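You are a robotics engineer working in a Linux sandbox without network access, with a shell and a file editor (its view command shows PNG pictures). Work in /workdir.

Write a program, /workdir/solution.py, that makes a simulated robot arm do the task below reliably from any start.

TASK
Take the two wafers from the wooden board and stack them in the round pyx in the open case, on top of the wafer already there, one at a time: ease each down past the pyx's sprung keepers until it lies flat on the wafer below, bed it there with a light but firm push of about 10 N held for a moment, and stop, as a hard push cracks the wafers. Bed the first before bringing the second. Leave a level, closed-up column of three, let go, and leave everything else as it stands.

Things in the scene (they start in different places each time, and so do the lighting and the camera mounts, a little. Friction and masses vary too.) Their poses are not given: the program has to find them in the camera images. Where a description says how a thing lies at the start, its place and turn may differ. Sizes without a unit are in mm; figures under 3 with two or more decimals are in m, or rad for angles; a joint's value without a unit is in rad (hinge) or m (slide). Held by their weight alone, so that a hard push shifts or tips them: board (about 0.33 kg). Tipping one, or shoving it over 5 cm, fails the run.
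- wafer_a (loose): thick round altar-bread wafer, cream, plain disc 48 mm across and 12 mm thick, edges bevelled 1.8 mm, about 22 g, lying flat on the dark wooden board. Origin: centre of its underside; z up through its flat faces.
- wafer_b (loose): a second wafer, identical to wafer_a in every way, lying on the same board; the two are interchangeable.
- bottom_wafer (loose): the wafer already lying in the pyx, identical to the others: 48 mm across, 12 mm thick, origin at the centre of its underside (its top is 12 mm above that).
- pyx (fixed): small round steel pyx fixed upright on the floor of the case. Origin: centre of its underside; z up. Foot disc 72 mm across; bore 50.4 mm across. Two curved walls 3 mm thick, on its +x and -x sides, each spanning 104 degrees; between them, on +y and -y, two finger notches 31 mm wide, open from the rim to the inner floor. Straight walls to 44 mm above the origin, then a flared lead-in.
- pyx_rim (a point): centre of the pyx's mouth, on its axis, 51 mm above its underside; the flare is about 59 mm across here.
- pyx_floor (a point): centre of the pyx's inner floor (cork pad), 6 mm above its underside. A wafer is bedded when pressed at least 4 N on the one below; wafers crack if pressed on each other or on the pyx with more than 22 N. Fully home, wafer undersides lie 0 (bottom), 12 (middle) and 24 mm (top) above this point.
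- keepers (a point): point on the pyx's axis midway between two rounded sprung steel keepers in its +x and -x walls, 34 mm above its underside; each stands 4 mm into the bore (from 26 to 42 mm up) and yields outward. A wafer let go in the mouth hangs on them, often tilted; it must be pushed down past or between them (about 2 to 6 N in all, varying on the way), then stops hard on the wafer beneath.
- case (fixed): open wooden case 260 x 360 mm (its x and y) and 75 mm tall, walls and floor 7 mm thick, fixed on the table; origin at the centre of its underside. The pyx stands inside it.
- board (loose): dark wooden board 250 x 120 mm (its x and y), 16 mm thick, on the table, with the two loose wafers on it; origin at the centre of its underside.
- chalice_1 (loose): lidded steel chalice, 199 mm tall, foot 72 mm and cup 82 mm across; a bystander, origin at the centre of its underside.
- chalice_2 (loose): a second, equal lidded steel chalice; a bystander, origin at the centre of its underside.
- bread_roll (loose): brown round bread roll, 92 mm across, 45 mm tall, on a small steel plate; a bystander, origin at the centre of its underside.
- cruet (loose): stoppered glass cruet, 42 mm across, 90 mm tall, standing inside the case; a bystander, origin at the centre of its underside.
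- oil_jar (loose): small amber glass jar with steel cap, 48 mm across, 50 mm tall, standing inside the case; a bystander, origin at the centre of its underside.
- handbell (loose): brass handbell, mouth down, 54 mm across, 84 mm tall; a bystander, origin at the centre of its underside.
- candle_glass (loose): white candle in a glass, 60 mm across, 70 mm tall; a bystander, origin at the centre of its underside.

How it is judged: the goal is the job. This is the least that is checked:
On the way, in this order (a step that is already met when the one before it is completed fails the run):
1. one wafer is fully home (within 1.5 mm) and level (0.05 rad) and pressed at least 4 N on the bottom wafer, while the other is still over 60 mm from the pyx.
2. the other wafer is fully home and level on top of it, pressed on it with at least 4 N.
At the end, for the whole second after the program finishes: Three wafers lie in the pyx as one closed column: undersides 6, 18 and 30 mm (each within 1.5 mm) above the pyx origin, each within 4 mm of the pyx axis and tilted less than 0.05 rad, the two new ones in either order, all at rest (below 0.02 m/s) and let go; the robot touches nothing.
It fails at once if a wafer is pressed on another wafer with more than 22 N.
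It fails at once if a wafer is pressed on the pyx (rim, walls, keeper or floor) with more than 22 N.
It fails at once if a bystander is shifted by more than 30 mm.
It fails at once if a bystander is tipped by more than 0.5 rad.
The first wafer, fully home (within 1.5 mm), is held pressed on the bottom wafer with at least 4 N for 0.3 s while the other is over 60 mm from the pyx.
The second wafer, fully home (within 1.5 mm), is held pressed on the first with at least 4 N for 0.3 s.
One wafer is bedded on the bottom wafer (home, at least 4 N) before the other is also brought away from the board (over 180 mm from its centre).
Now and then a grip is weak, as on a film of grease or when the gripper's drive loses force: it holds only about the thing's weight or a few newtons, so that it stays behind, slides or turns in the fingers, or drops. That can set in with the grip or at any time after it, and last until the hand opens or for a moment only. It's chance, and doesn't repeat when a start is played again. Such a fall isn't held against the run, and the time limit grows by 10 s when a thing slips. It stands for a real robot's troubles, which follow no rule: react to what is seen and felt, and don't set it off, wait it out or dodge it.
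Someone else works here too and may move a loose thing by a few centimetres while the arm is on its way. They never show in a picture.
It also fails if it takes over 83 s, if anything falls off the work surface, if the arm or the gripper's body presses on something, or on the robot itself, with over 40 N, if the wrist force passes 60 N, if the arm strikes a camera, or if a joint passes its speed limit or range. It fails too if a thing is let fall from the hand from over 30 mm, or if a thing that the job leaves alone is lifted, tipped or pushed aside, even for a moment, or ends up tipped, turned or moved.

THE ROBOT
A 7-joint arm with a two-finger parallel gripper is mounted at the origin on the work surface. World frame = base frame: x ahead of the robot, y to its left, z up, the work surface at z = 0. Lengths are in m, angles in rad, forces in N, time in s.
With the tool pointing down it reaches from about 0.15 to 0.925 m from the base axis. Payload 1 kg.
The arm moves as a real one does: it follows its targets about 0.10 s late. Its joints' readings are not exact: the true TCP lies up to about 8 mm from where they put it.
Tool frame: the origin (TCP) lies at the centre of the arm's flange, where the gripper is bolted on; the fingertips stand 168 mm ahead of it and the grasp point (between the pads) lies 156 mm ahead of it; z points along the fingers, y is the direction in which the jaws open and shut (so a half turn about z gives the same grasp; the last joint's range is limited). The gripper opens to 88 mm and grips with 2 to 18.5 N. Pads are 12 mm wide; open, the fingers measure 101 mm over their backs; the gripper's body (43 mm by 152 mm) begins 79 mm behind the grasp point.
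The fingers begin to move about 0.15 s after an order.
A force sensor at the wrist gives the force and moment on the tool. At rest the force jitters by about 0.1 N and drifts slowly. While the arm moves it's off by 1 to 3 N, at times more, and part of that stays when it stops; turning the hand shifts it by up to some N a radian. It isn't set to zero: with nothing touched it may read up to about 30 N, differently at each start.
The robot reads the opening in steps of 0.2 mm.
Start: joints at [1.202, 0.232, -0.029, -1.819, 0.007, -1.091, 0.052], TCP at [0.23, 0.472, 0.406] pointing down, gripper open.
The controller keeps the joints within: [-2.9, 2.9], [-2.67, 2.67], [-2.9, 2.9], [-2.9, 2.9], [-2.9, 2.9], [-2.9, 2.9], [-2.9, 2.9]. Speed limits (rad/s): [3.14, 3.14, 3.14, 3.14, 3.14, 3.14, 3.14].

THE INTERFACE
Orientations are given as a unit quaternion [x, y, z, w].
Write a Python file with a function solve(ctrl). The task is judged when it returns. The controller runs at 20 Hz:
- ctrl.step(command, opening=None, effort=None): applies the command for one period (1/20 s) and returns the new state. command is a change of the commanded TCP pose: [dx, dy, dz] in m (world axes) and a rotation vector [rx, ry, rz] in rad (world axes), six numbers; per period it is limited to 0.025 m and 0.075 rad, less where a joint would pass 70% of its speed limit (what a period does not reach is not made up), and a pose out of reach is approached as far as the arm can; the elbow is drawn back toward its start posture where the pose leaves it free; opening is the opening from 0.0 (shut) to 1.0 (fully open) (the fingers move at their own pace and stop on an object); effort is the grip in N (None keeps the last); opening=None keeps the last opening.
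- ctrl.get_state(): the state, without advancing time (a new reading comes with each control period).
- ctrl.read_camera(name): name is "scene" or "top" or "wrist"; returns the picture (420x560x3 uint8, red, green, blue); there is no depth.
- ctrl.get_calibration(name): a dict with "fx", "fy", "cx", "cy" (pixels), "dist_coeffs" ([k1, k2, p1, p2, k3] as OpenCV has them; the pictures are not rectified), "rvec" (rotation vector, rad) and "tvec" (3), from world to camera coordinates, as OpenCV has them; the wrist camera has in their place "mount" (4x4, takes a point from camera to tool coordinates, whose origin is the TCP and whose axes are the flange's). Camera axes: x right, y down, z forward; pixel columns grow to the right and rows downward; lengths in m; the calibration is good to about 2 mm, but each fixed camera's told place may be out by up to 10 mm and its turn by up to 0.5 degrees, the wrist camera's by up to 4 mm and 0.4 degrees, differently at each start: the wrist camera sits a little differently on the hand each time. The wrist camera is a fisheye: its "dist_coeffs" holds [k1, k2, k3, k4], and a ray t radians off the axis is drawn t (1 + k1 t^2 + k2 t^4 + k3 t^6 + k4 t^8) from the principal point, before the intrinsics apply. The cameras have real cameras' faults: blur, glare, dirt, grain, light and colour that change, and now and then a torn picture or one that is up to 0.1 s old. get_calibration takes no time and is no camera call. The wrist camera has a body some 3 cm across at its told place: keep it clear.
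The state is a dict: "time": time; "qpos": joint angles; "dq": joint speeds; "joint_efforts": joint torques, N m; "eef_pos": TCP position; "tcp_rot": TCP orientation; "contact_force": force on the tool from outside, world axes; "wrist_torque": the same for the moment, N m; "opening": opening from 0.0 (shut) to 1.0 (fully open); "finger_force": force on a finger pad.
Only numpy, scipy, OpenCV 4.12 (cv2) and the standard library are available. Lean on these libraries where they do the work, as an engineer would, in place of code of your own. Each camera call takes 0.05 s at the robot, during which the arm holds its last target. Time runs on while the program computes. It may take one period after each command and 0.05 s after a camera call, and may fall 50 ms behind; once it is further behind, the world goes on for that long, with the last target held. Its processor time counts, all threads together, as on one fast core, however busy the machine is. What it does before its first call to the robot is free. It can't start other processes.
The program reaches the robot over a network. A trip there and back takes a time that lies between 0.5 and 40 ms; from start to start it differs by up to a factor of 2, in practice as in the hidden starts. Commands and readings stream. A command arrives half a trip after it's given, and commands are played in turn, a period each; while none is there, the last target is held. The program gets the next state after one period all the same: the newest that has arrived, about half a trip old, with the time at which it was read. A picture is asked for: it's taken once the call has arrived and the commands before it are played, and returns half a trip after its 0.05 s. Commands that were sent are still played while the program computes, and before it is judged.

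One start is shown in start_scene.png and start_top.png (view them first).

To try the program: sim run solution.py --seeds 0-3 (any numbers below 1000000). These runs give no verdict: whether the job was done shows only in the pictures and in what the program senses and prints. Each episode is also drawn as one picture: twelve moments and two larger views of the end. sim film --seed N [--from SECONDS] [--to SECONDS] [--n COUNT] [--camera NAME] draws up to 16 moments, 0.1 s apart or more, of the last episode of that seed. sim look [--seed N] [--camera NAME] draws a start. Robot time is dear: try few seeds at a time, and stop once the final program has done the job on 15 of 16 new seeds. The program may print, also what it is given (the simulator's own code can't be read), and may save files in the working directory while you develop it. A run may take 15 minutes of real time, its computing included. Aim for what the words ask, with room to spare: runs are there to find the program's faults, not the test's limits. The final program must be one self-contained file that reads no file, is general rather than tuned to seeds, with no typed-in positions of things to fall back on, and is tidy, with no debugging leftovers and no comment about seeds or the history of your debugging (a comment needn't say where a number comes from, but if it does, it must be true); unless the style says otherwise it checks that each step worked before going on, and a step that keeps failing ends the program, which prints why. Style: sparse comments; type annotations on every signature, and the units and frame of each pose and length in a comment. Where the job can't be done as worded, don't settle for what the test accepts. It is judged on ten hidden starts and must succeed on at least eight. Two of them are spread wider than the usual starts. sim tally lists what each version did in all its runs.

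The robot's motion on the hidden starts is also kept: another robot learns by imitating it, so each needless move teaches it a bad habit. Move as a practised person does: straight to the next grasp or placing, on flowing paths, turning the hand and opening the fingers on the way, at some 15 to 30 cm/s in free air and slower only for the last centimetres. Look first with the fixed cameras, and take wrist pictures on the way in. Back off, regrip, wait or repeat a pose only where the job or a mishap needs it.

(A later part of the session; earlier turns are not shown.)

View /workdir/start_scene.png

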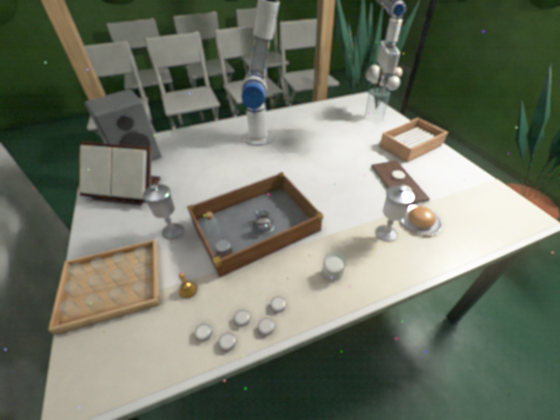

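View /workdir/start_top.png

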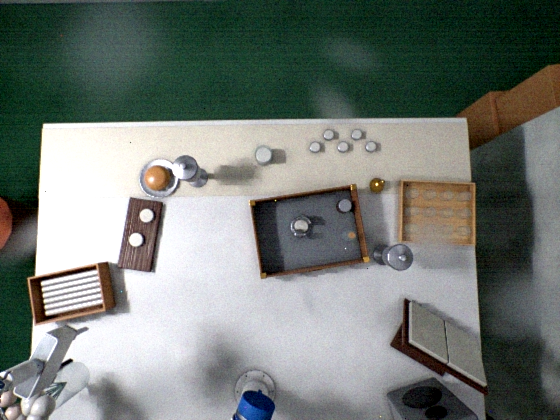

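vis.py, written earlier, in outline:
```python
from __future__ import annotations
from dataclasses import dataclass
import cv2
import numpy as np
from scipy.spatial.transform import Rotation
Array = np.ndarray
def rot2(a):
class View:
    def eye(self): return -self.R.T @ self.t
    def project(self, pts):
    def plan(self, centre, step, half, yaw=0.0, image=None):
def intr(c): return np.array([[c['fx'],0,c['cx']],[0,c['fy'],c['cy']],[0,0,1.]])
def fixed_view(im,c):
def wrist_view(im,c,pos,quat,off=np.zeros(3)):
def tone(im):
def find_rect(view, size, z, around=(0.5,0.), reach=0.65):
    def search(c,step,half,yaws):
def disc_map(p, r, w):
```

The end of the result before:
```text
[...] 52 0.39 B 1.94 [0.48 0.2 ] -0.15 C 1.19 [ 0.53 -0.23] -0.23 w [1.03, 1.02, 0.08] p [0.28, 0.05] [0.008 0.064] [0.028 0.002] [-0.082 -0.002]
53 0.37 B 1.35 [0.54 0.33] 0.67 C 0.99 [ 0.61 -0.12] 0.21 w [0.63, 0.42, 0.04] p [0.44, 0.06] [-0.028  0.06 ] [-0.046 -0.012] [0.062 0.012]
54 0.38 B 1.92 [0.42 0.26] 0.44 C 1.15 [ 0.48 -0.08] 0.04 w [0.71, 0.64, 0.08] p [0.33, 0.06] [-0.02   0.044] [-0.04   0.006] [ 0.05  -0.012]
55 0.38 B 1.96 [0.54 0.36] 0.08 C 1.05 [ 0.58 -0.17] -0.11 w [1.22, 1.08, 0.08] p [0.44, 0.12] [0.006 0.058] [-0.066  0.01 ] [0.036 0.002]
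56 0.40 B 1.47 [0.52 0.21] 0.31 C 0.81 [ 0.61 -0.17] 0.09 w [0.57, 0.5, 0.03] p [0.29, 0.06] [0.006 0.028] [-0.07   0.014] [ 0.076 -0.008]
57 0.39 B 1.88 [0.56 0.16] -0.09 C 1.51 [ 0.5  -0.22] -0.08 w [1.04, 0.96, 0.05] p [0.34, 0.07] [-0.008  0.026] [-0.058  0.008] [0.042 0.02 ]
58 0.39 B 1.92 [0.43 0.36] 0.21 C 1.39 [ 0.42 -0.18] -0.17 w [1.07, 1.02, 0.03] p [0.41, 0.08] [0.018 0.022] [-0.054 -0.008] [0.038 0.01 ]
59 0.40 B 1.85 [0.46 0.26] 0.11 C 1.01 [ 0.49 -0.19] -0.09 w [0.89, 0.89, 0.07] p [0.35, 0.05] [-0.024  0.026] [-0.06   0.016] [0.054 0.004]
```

```bash
cd /workdir; for s in $(seq 0 59); do for c in wrist; do f=$(sim look --seed $s --camera $c | sed 's/picture: //'); mv $f look/${c}_$s.png; done; done
python3 -c "
from vis import *
import pickle
c=pickle.load(open('p1.pkl','rb'))['wrist_c']
I=[]
for s in range(18):
    im=cv2.imread(f'look/wrist_{s}.png')
    v=wrist_view(im,c,np.zeros(3),[0,0,0,1])
    z=cv2.resize(im[220:320,165:385],None,fx=3,fy=3,interpolation=cv2.INTER_CUBIC)
    P=np.array([[x,y,zz] for x in(-.006,.006) for y in (-.044,.044) for zz in (.168,.156,.144,.128)]+[[.0215,y,.077] for y in np.arange(-.076,.077,.019)])
    for u in v.project(P): cv2.circle(z,tuple(((u-[165,220]+.5)*3-.5).round().astype(int)),1,(0,0,255),-1)
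    I.append(z)
cv2.imwrite('v0.png',np.vstack([np.hstack(I[k:k+3]) for k in range(0,18,3)]))
"; sim film --seed 0 --from 11 --to 11.8 --n 1 --camera wrist
```

View /workdir/v0.png

```text
picture: /workdir/pics/part_0_0.png
```

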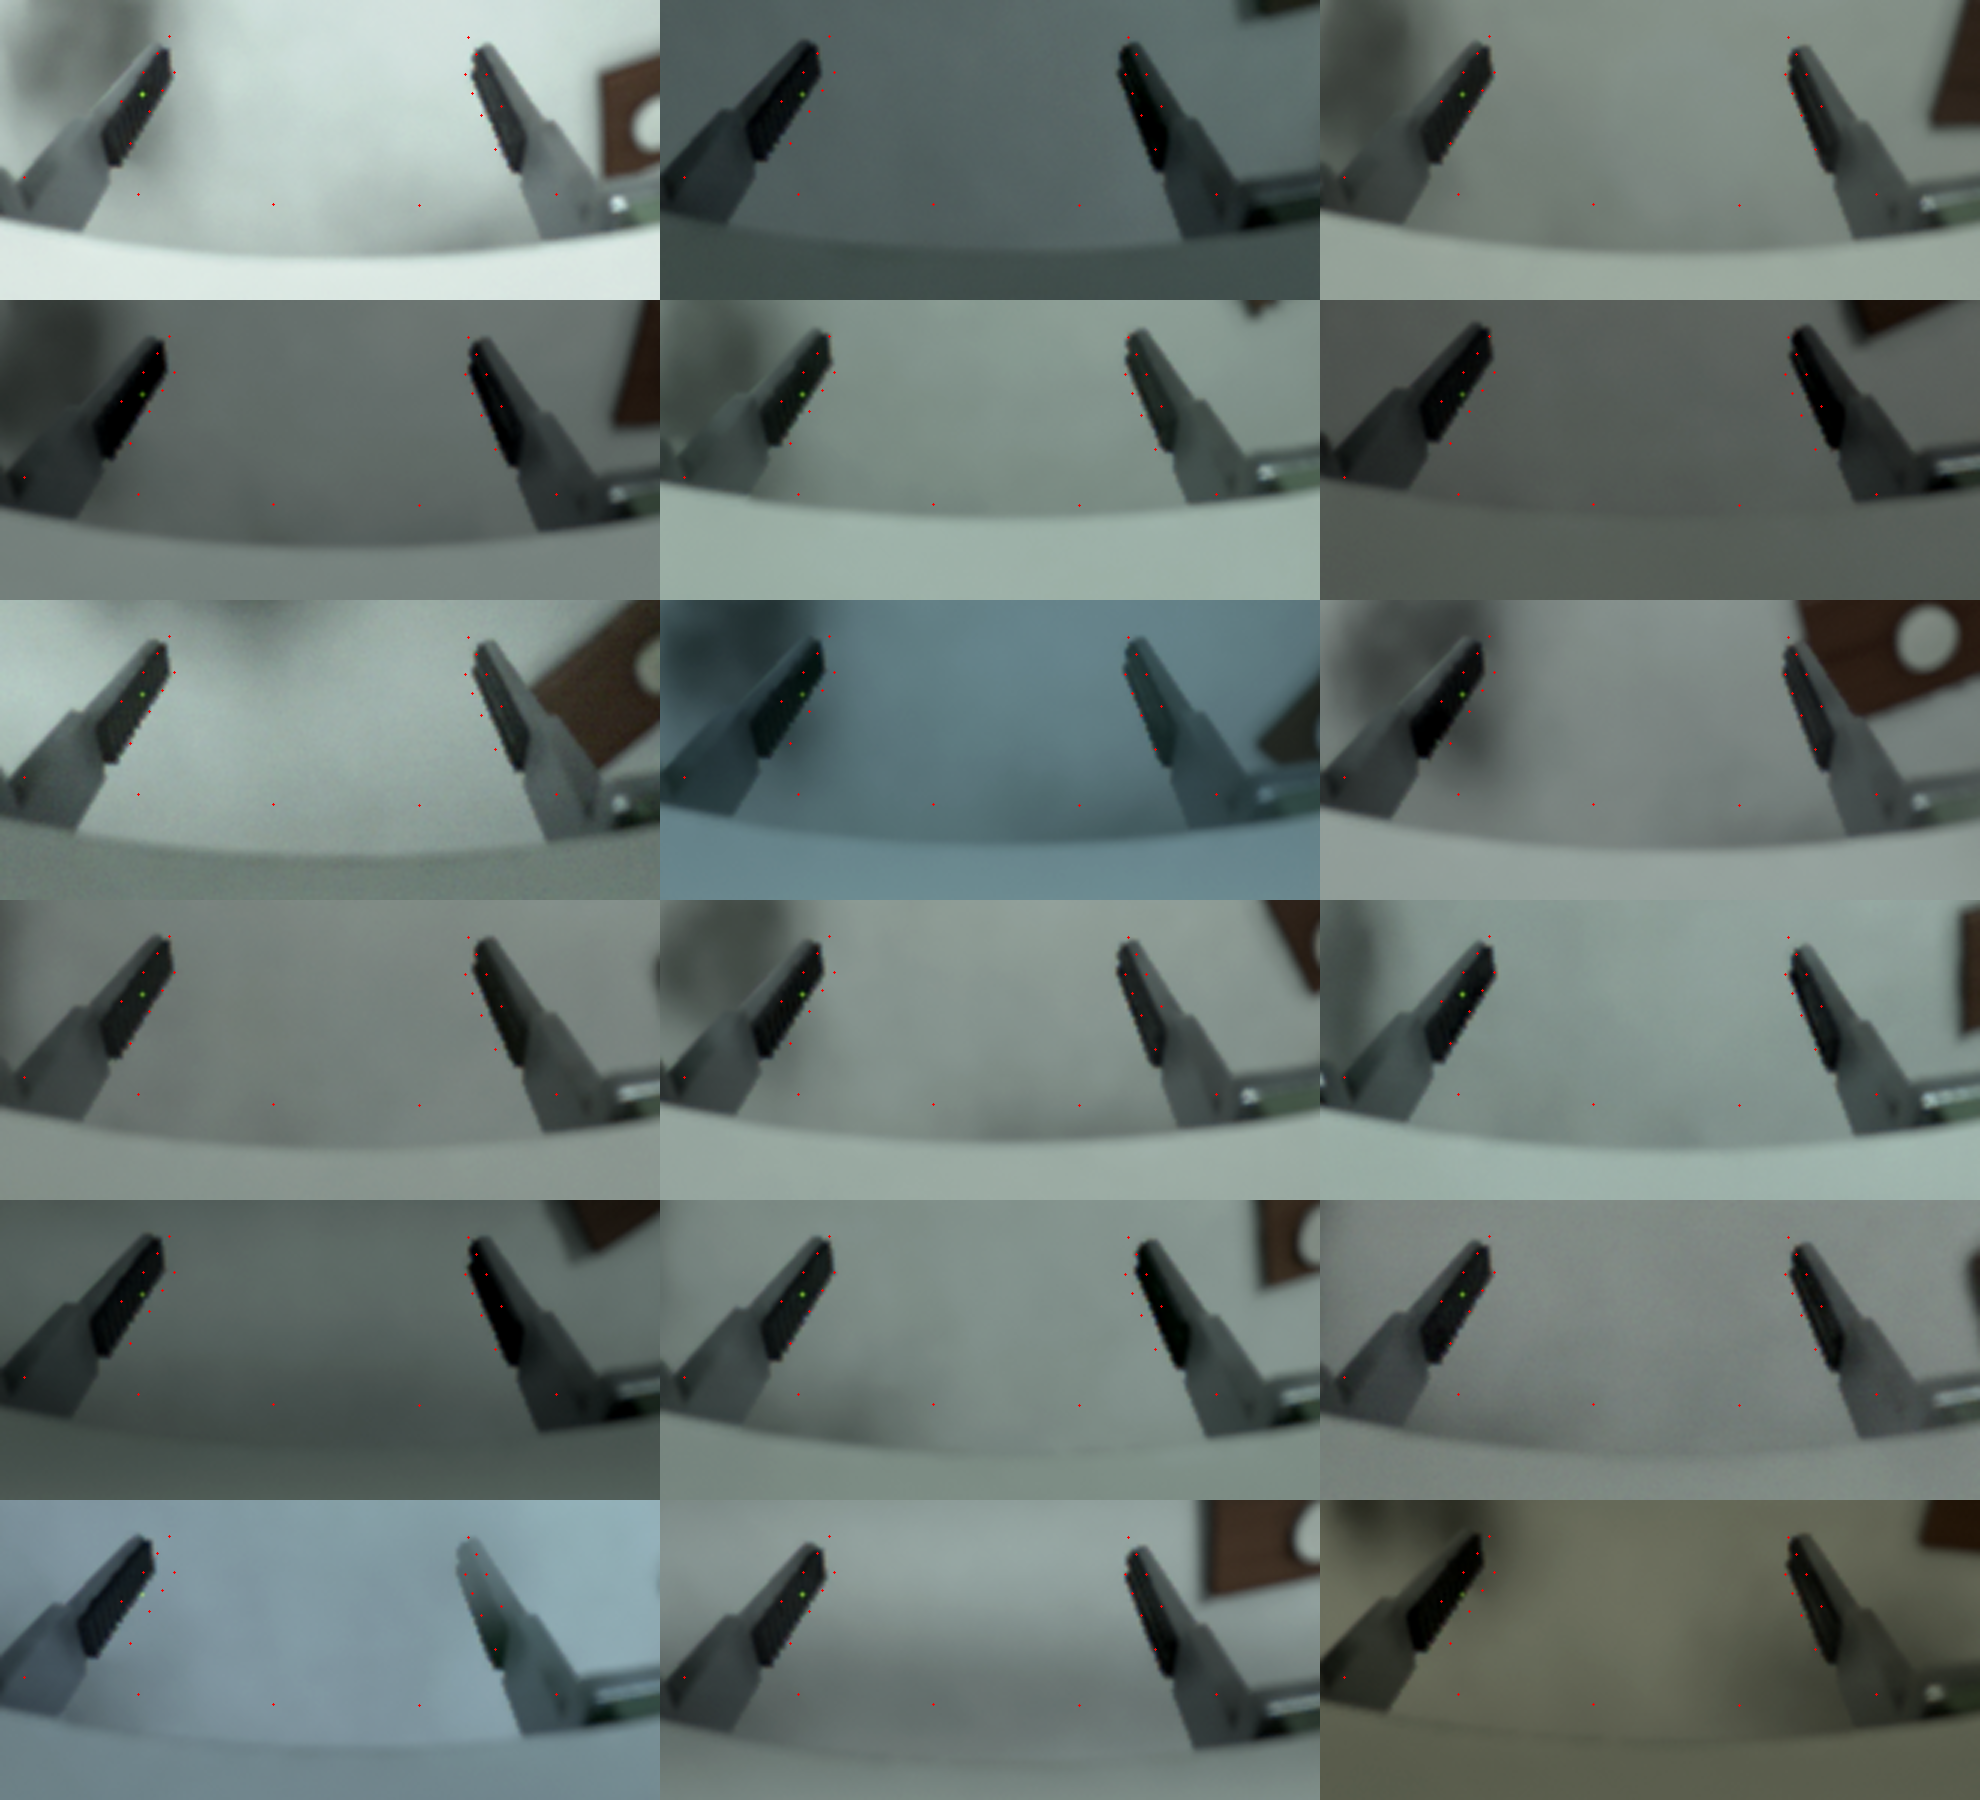

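```bash
cd /workdir; cat > t2.py <<'E'
from vis import *
import pickle,itertools
from scipy.ndimage import map_coordinates
from scipy.optimize import minimize
c=pickle.load(open('p1.pkl','rb'))['wrist_c']
ims=[cv2.imread(f'look/wrist_{s}.png') for s in range(60)]
G=[]
for im in ims:
    g=cv2.GaussianBlur(tone(im),(0,0),.8); G.append((cv2.Sobel(g,-1,1,0,ksize=1),cv2.Sobel(g,-1,0,1,ksize=1)))
v=wrist_view(ims[0],c,np.zeros(3),[0,0,0,1])
V=np.array([[-6,48,121],[-6,44.5,121],[-5,44.3,166],[4,45,167],[4,49,167],[7,53,128]],float)
NS=[2,10,3,3,8]
def pts(V,offs):
    P=[];N=[]
    for sg in (1,-1):
        u=v.project((V*[1,sg,1])[None]*1e-3-offs[:,None])
        for k,n in enumerate(NS):
            f=(np.arange(n)+1)/(n+1); d=u[:,k+1]-u[:,k]
            P.append(u[:,k,None]+f[None,:,None]*d[:,None]); nn=np.stack([-d[:,1],d[:,0]],1)*sg/np.linalg.norm(d,axis=1)[:,None]
            N.append(np.repeat(nn[:,None],n,1))
    return np.concatenate(P,1),np.concatenate(N,1)
def score(s,V,offs):
    P,N=pts(V,offs); g=sum(map_coordinates(G[s][k],[P[...,1],P[...,0]],order=1)*N[...,k] for k in (0,1))
    return np.arcsinh(g*8).mean(1)
grid=np.array(list(itertools.product(np.arange(-5,5.1,1),np.arange(-5,5.1,1),[-3,0,3])))*1e-3
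for it in range(5):
    O=[];S=[]
    for s in range(60):
        o=grid[score(s,V,grid).argmax()]
        r=minimize(lambda x:-score(s,V,x[None]*1e-3)[0],o*1e3,method='Nelder-Mead',options=dict(initial_simplex=o*1e3+np.vstack([np.zeros(3),np.eye(3)]),xatol=.02,fatol=1e-4)); O.append(r.x);S.append(-r.fun)
    O=np.array(O); print(O.mean(0),O.std(0),np.mean(S),np.min(S))
    V-=O.mean(0); O-=O.mean(0)
    def f(x):
        W=V.copy(); W[:,:2]+=x.reshape(-1,2); return -np.mean([score(s,W,O[s][None]*1e-3)[0] for s in range(0,60,2)])+.002*(x**2).sum()
    r=minimize(f,np.zeros(12),method='L-BFGS-B',options=dict(eps=.05,maxiter=20)); V[:,:2]+=r.x.reshape(-1,2); print(V.round(1).tolist())
print(np.c_[O,S,np.linalg.norm(O,axis=1)].round(2))
I=[]
for s in range(18):
    z=cv2.resize(ims[s][220:320,165:385],None,fx=3,fy=3,interpolation=cv2.INTER_CUBIC)
    for u in pts(V,O[s][None]*1e-3)[0][0]: cv2.circle(z,tuple(((u-[165,220]+.5)*3-.5).round().astype(int)),1,(0,0,255),-1)
    I.append(z)
cv2.imwrite('v0.png',np.vstack([np.hstack(I[k:k+3]) for k in range(0,18,3)]))
E
python3 t2.py
```

View /workdir/v0.png

```text
[ 1.3666106  -2.00930528 -6.23870331] [4.77472548 8.35486086 6.56251919] 0.49037068311599524 0.2106269429452001
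[[-7.3, 49.6, 127.2], [-5.9, 45.9, 127.2], [-6.5, 46.3, 172.2], [3.2, 47.1, 173.2], [1.6, 51.4, 173.2], [3.2, 52.8, 134.2]]
[ 1.80262238 -3.43172877 -1.06261314] [4.0964428  6.5050337  7.34162002] 0.6232742217726117 0.29675426587016546
[[-8.6, 53.3, 128.3], [-7.5, 48.9, 128.3], [-9.0, 49.5, 173.3], [2.4, 51.6, 174.3], [-1.7, 53.7, 174.3], [0.6, 56.0, 135.3]]
[ 2.3987103  -4.4844474  -4.24096488] [5.24805256 4.1819091  7.04779232] 0.6334423930257872 0.3106614904849613
[[-12.2, 56.1, 132.5], [-9.5, 52.7, 132.5], [-12.4, 54.3, 177.5], [-1.5, 58.0, 178.5], [-2.6, 56.2, 178.5], [-3.6, 60.4, 139.5]]
[-4.60088989  1.06500528 -3.25642903] [4.18069889 3.74276007 4.5653915 ] 0.8340420580713435 0.37068527883587843
[[-7.0, 54.7, 135.8], [-2.1, 50.6, 135.8], [-7.9, 54.6, 180.8], [1.5, 55.2, 181.8], [1.5, 54.9, 181.8], [1.6, 60.4, 142.8]]
[-2.56735324  1.97886891  3.53777891] [2.1280618  1.56959505 2.25705404] 1.0080601824149877 0.6730797429517007
[[-3.4, 54.7, 132.3], [2.8, 51.2, 132.3], [-4.0, 56.2, 177.3], [-0.2, 54.4, 178.3], [1.3, 52.8, 178.3], [6.8, 61.4, 139.3]]
[[ 2.48 -2.09 -0.09  0.98  3.25]
 [ 1.55  2.68  0.87  1.14  3.22]
 [ 3.23 -0.57  0.62  0.97  3.34]
 [ 0.08 -0.63  1.34  1.15  1.49]
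 [-0.83 -0.68 -2.69  0.91  2.89]
 [-3.52 -1.15 -1.15  1.15  3.88]
 [-0.04 -1.75  3.27  0.95  3.71]
 [-0.07  0.42 -0.9   0.81  0.99]
 [ 1.84  1.22  0.06  1.02  2.21]
 [-0.18 -1.92  1.59  0.95  2.49]
 [ 3.01  2.2  -1.69  1.05  4.09]
 [ 3.4  -1.52 -3.09  1.01  4.84]
 [-1.18  0.39  2.6   1.18  2.88]
 [ 0.37 -2.05  1.43  1.15  2.53]
 [ 1.67 -1.28  0.88  1.07  2.28]
 [-1.3   3.59  3.38  0.77  5.1 ]
 [ 2.29  0.56  3.92  1.11  4.57]
 [-2.83  0.39  1.76  1.1   3.35]
 [ 2.35 -0.69  0.92  0.93  2.62]
 [ 0.9   1.88  0.32  1.03  2.11]
 [-0.33 -0.56  0.96  1.13  1.16]
 [-1.28 -0.59  2.77  1.01  3.11]
 [ 1.83 -0.81 -1.27  1.24  2.37]
 [ 0.71 -0.59  3.74  0.99  3.85]
 [-3.55  2.97 -0.87  0.86  4.71]
 [ 2.26  2.6   1.35  1.1   3.7 ]
 [ 3.04  0.74  1.9   0.93  3.66]
 [ 0.29 -3.55 -6.03  1.    7.  ]
 [-2.03  1.46 -2.45  0.71  3.51]
 [ 2.51 -0.8  -0.88  1.06  2.78]
 [ 3.41  0.06  0.72  1.12  3.49]
 [-2.67 -3.57  0.77  0.67  4.52]
 [-0.65  0.18  1.23  1.11  1.4 ]
 [-4.04 -0.62 -0.65  1.14  4.13]
 [ 2.77  1.39  0.32  0.97  3.12]
 [ 2.44 -1.24 -2.26  0.84  3.55]
 [-0.16 -1.96 -1.58  1.01  2.52]
 [ 1.33  0.6  -2.54  1.06  2.93]
 [ 2.34 -0.44  0.52  1.11  2.44]
 [-1.51 -2.06 -0.25  1.14  2.56]
 [ 0.68  2.57 -3.55  1.1   4.43]
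 [-2.43  0.09  4.42  1.15  5.04]
 [ 0.69  1.66  0.52  0.92  1.87]
 [-3.05  0.01  0.53  1.12  3.1 ]
 [ 0.51  2.56  2.34  1.03  3.5 ]
 [ 2.23 -0.08 -0.8   0.87  2.37]
 [-2.85 -0.32  0.48  0.81  2.91]
 [-1.8   0.27 -3.07  0.9   3.57]
 [-3.    1.73 -1.83  1.01  3.92]
 [-1.7  -1.86 -0.01  1.    2.52]
 [-0.1  -2.29  0.23  1.01  2.3 ]
 [-1.11  0.73 -4.21  0.9   4.41]
 [ 3.74 -0.54 -6.1   0.93  7.17]
 [-1.1   0.27 -1.37  1.    1.78]
 [ 0.55  1.72 -2.87  0.99  3.39]
 [-2.21  1.05  3.18  1.07  4.01]
 [-2.71 -1.37 -0.17  0.99  3.04]
 [-2.29  0.    2.99  1.04  3.76]
 [-2.84  1.28  0.56  0.92  3.16]
 [-1.17  0.3  -0.13  1.1   1.21]]
```

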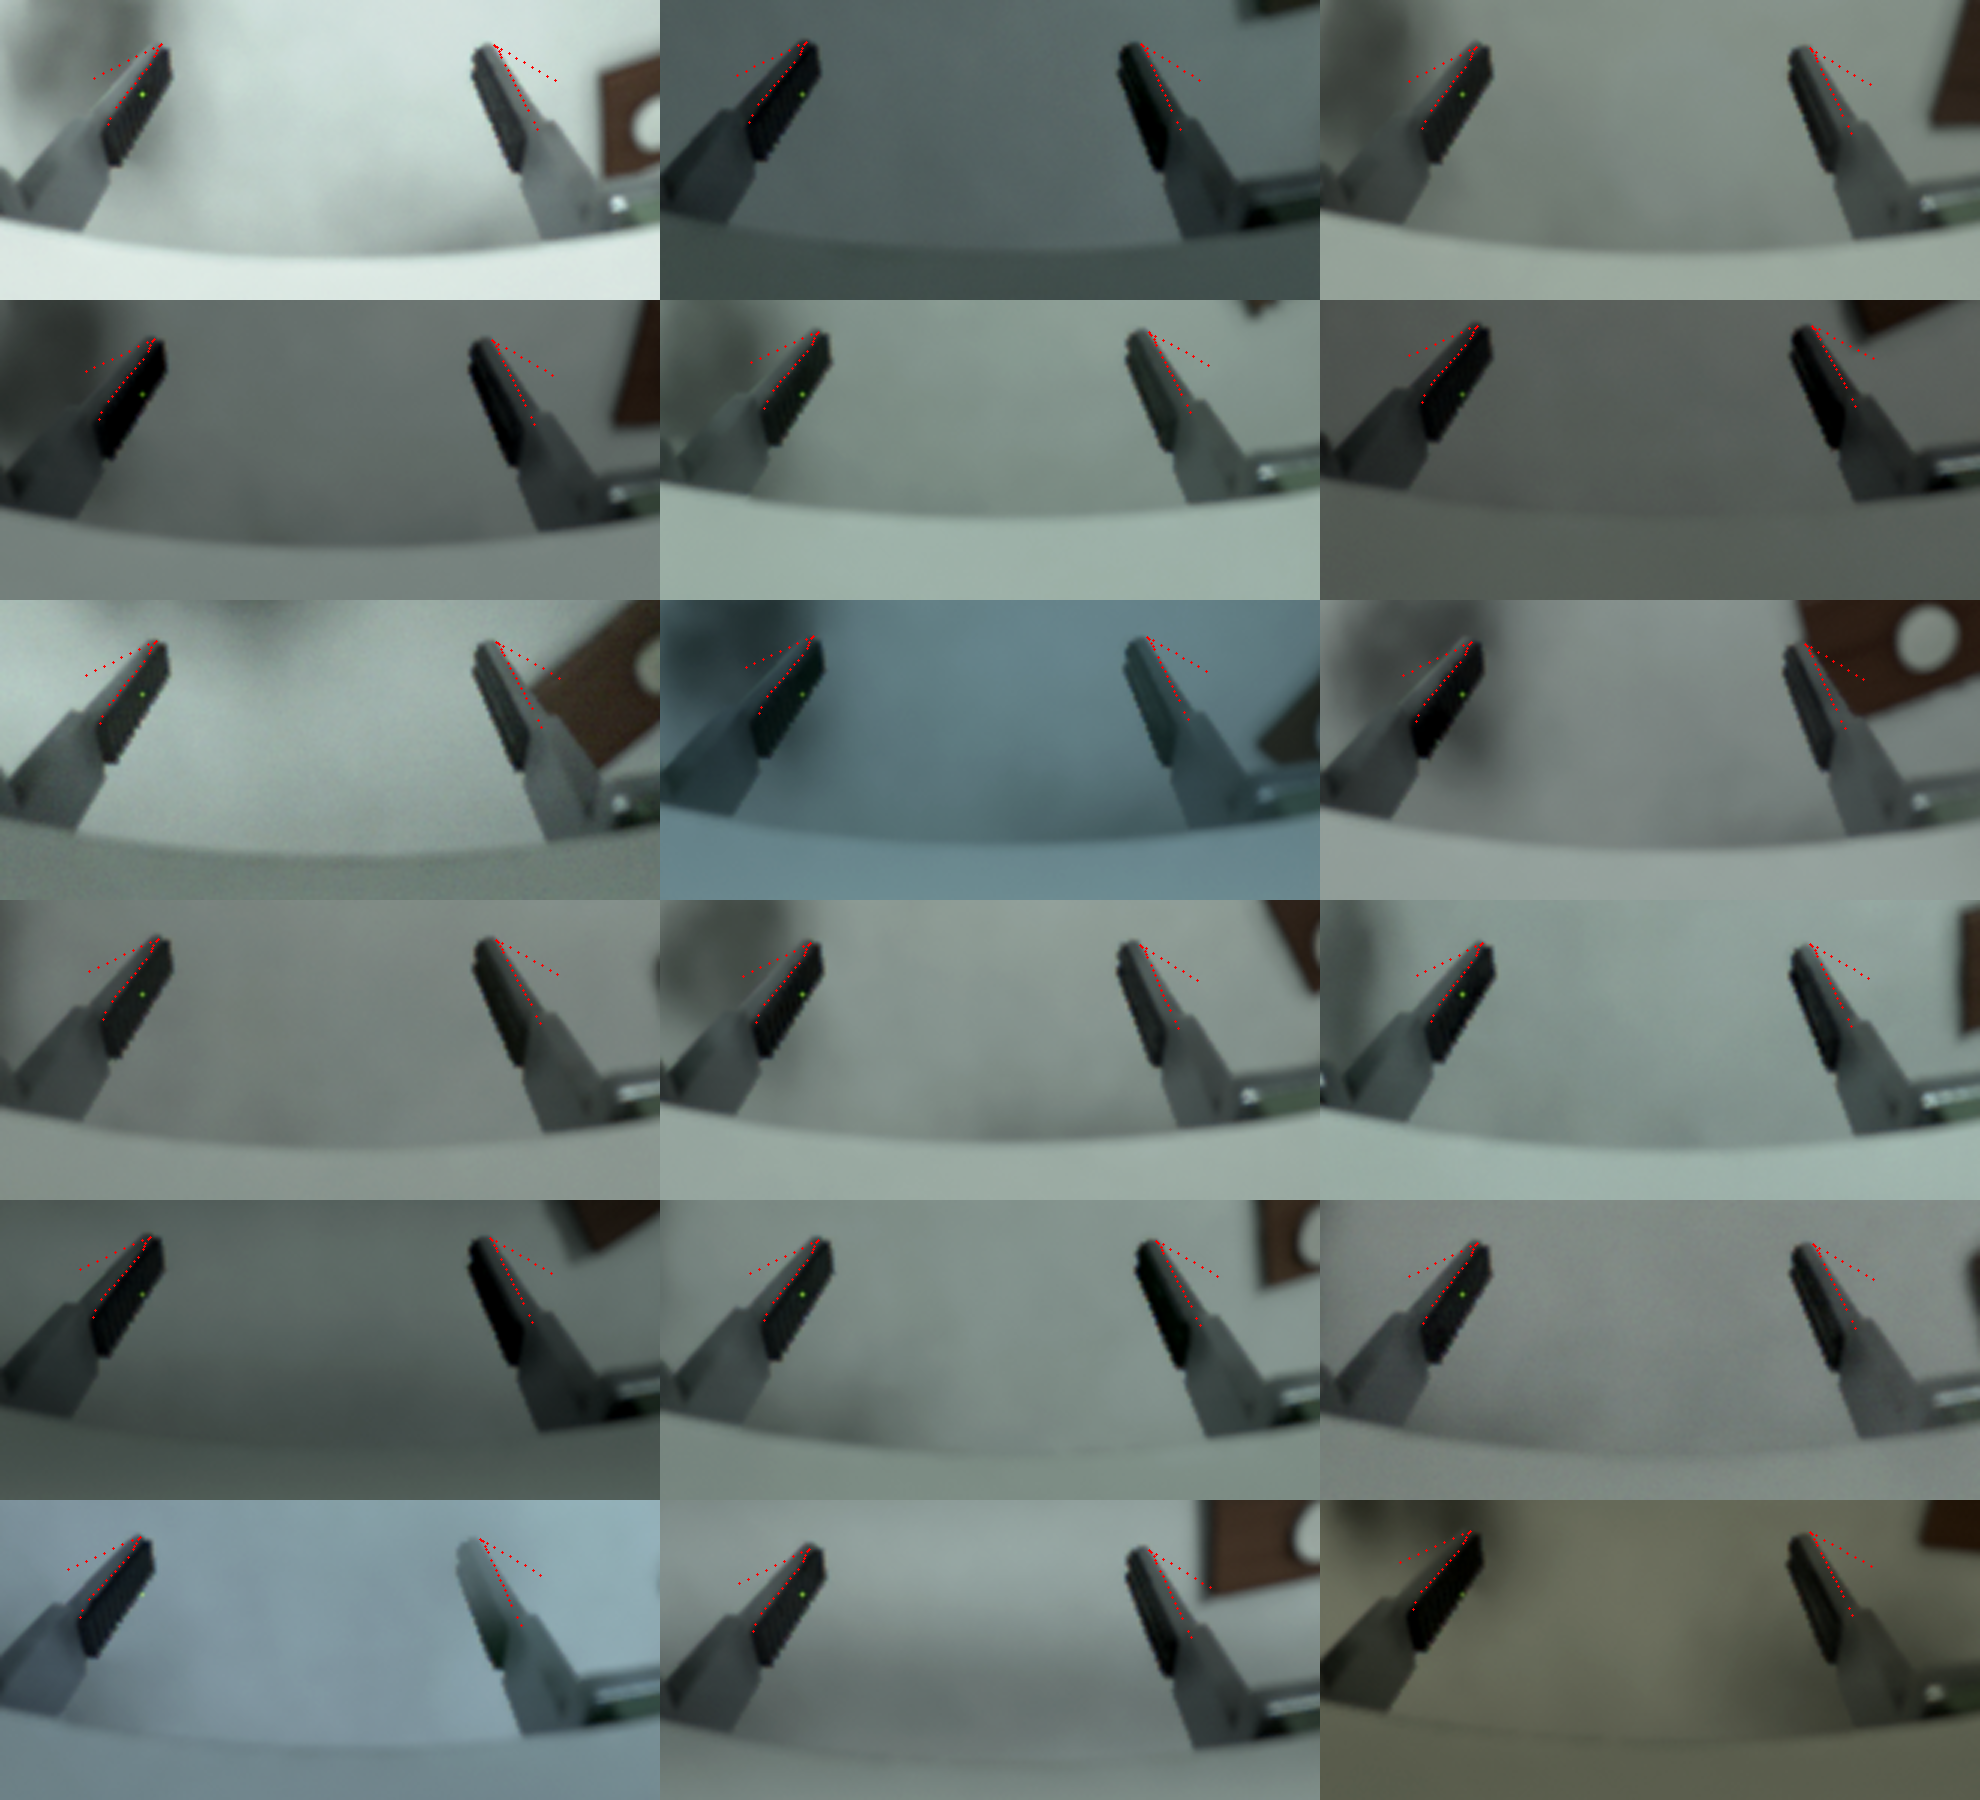

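```bash
cd /workdir; sed -i 's/nn=np.stack(\[-d\[:,1\],d\[:,0\]\],1)\*sg/nn=-np.stack([-d[:,1],d[:,0]],1)*sg/' t2.py; python3 - <<'E'
from vis import *
import pickle
c=pickle.load(open('p1.pkl','rb'))['wrist_c']
v=wrist_view(None,c,np.zeros(3),[0,0,0,1])
print(v.project(np.array([[-6,48,121],[-6,44.5,121],[-5,44.3,166],[4,45,167],[4,49,167],[7,53,128]])*1e-3))
E
python3 t2.py | head -40
```

View /workdir/v0.png

```text
[[337.34088182 274.5499267 ]
 [332.47367295 274.93141695]
 [320.40867285 244.27455809]
 [321.75054141 234.5595111 ]
 [326.17069474 234.43547224]
 [344.07132146 252.98745586]]
[-1.5174138   0.62352511  0.60476926] [1.88377938 1.45596322 1.86217983] 1.919943319241702 1.337532705153428
[[-4.9, 46.0, 120.4], [-2.1, 43.4, 120.4], [-2.7, 44.1, 165.4], [4.6, 45.0, 166.4], [5.4, 45.8, 166.4], [8.0, 51.1, 127.4]]
[-0.14297158  0.42752931  0.27547785] [1.83838889 1.43580536 2.02500355] 2.1023220076502116 1.51637927341507
[[-4.5, 45.3, 120.1], [-0.7, 42.7, 120.1], [-2.5, 44.1, 165.1], [4.3, 44.7, 166.1], [5.4, 45.4, 166.1], [8.5, 50.6, 127.1]]
[-0.08491846  0.35896007  0.40070556] [1.83734908 1.43899764 1.91616306] 2.1100787670388623 1.5131798476511358
[[-4.1, 44.9, 119.7], [0.3, 42.2, 119.7], [-2.4, 43.9, 164.7], [4.1, 44.5, 165.7], [5.5, 45.3, 165.7], [9.0, 50.1, 126.7]]
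[-0.09012001  0.28934394  0.49442724] [1.81734793 1.42596936 1.88345301] 2.108028068162151 1.512453321799017
[[-3.7, 44.7, 119.2], [0.9, 41.8, 119.2], [-2.3, 43.9, 164.2], [4.0, 44.3, 165.2], [5.8, 45.1, 165.2], [9.6, 49.7, 126.2]]
[-0.07562576  0.24160821  0.39149005] [1.80839086 1.41941196 1.90669468] 2.1080342351250456 1.5087864921069019
[[-3.5, 44.5, 118.8], [1.4, 41.5, 118.8], [-2.3, 43.9, 163.8], [4.0, 44.2, 164.8], [5.9, 44.9, 164.8], [10.0, 49.3, 125.8]]
[[ 2.26 -1.72  1.26  2.01  3.11]
 [ 1.37  2.23  0.87  2.28  2.76]
 [ 2.93 -0.78 -0.93  2.11  3.17]
 [-0.18 -0.49  1.92  2.34  1.99]
 [-0.78 -0.5  -3.64  2.08  3.76]
 [-2.85 -1.14 -1.52  2.32  3.42]
 [ 0.16 -1.39  1.75  1.97  2.24]
 [ 0.52  0.69  0.75  1.82  1.14]
 [ 1.67  1.24  0.34  1.96  2.11]
 [-0.04 -1.79  0.11  2.14  1.8 ]
 [ 2.68  2.12 -1.96  2.07  3.94]
 [ 2.86 -1.34 -0.89  2.31  3.28]
 [-1.41 -0.03  2.99  2.3   3.3 ]
 [-0.04 -2.19  1.42  2.36  2.61]
 [ 1.49 -1.09  0.77  2.23  2.  ]
 [-0.75  3.26  2.58  1.79  4.23]
 [ 1.76  0.38  2.22  2.2   2.85]
 [-2.23  0.55  2.66  2.19  3.52]
 [ 2.19 -0.75  2.45  2.1   3.37]
 [ 0.67  1.81  0.46  2.21  1.99]
 [-0.06 -0.55  1.66  2.26  1.75]
 [-1.29 -0.36  0.94  2.05  1.63]
 [ 1.22 -0.75 -0.84  2.41  1.66]
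 [ 1.07 -0.56  2.75  2.01  3.  ]
 [-2.53  2.58 -1.88  1.84  4.08]
 [ 1.51  2.04  0.67  2.27  2.62]
 [ 2.81  0.61  0.54  2.1   2.92]
 [ 0.21 -2.82 -1.69  2.01  3.29]
 [-1.2   1.32 -2.51  1.51  3.08]
 [ 2.33 -0.77  1.65  2.16  2.96]
```

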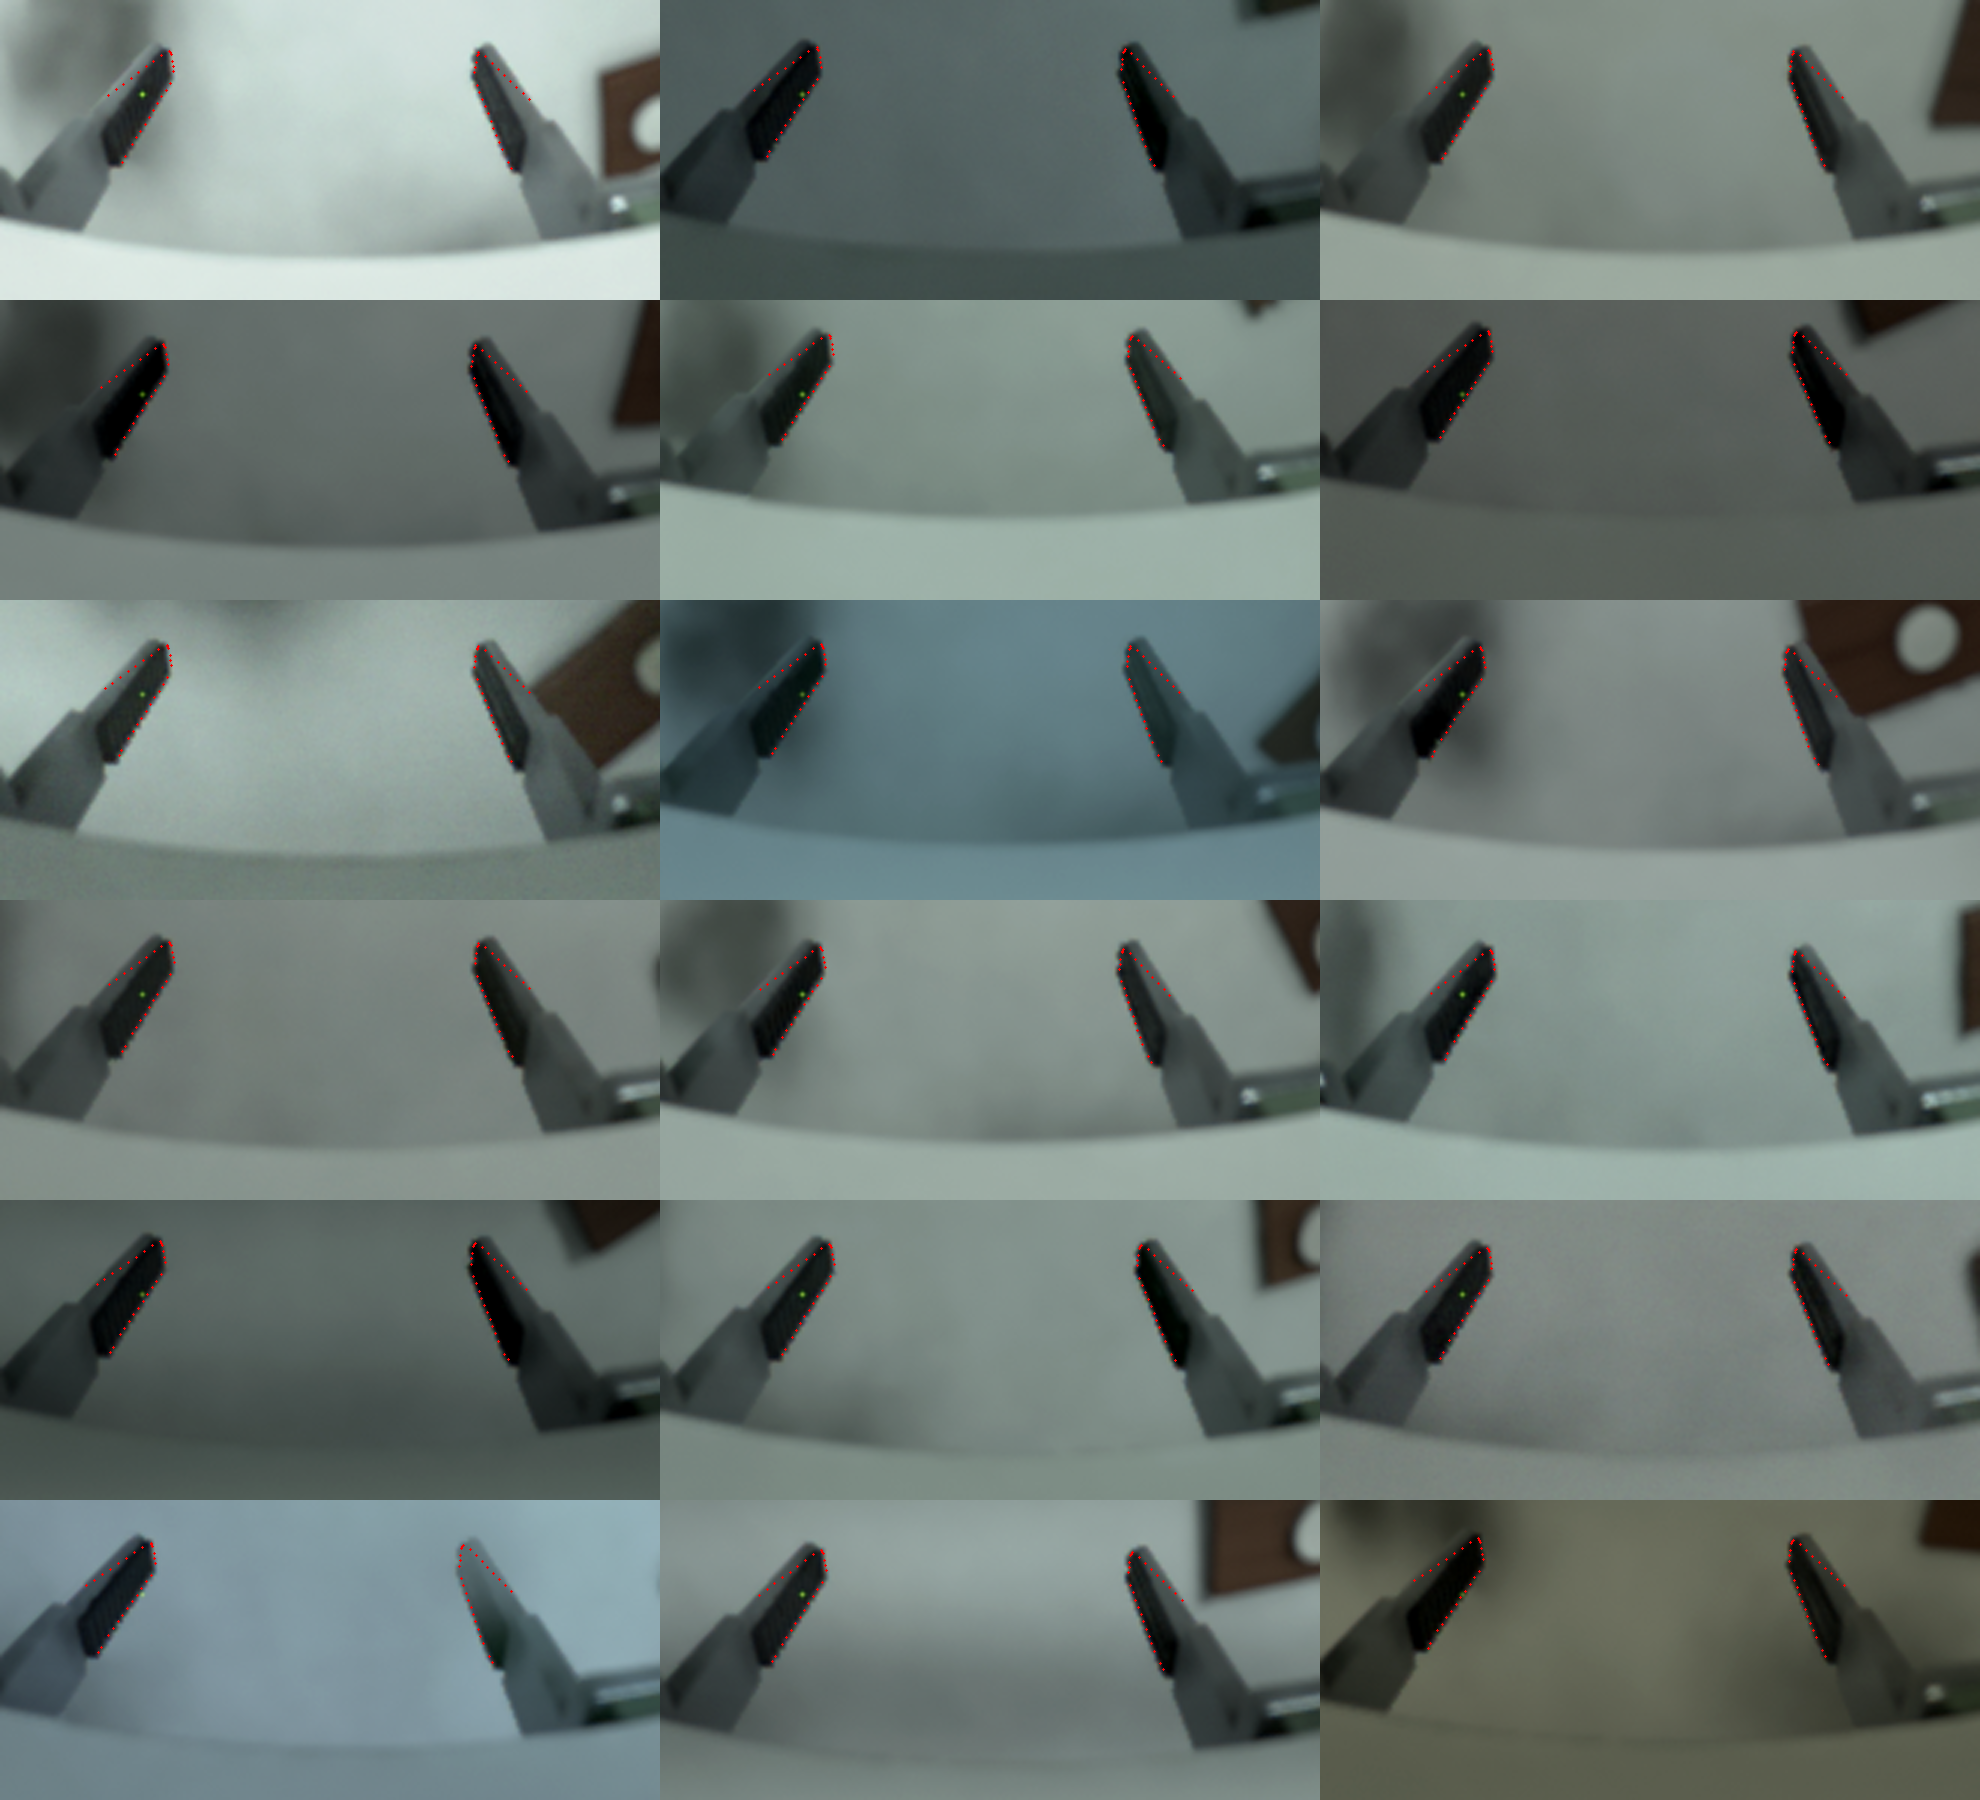

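```bash
cd /workdir; cat >> t2.py <<'E'
np.save('O.npy',O)
E
python3 t2.py >/dev/null; cat > t3.py <<'E'
from vis import *
import pickle
c=pickle.load(open('p1.pkl','rb'))['wrist_c']; O=np.load('O.npy')*1e-3
acc=0
# plane x=const in the tool frame: axes y (cols), z (rows)
out=[]
for X in (-.005,.005):
  acc=0
  for s in range(60):
    im=cv2.imread(f'look/wrist_{s}.png'); v=wrist_view(im,c,np.zeros(3),[0,0,0,1],O[s])
    Y,Z=np.meshgrid(np.arange(-.065,.065,.0001),np.arange(.110,.18,.0001))
    u=v.project(np.stack([Y*0+X,Y,Z],-1)).astype(np.float32)
    g=cv2.remap(im.mean(2).astype(np.float32),u[...,0],u[...,1],cv2.INTER_CUBIC); acc=acc+g/np.median(g)
  a=cv2.cvtColor(np.clip(acc/60*200,0,255).astype(np.uint8),cv2.COLOR_GRAY2BGR)
  for y in range(-60,61,5): cv2.line(a,((y+65)*10,0),((y+65)*10,700),(0,0,255) if y%10==0 else (0,160,0),1); cv2.putText(a,str(y),((y+65)*10,12),0,.4,(255,0,0))
  for z in range(110,180,10): cv2.line(a,(0,(z-110)*10),(1300,(z-110)*10),(0,0,255),1); cv2.putText(a,str(z),(600,(z-110)*10),0,.5,(255,0,0))
  out.append(a)
cv2.imwrite('v0.png',np.vstack(out))
E
python3 t3.py
```

View /workdir/v0.png

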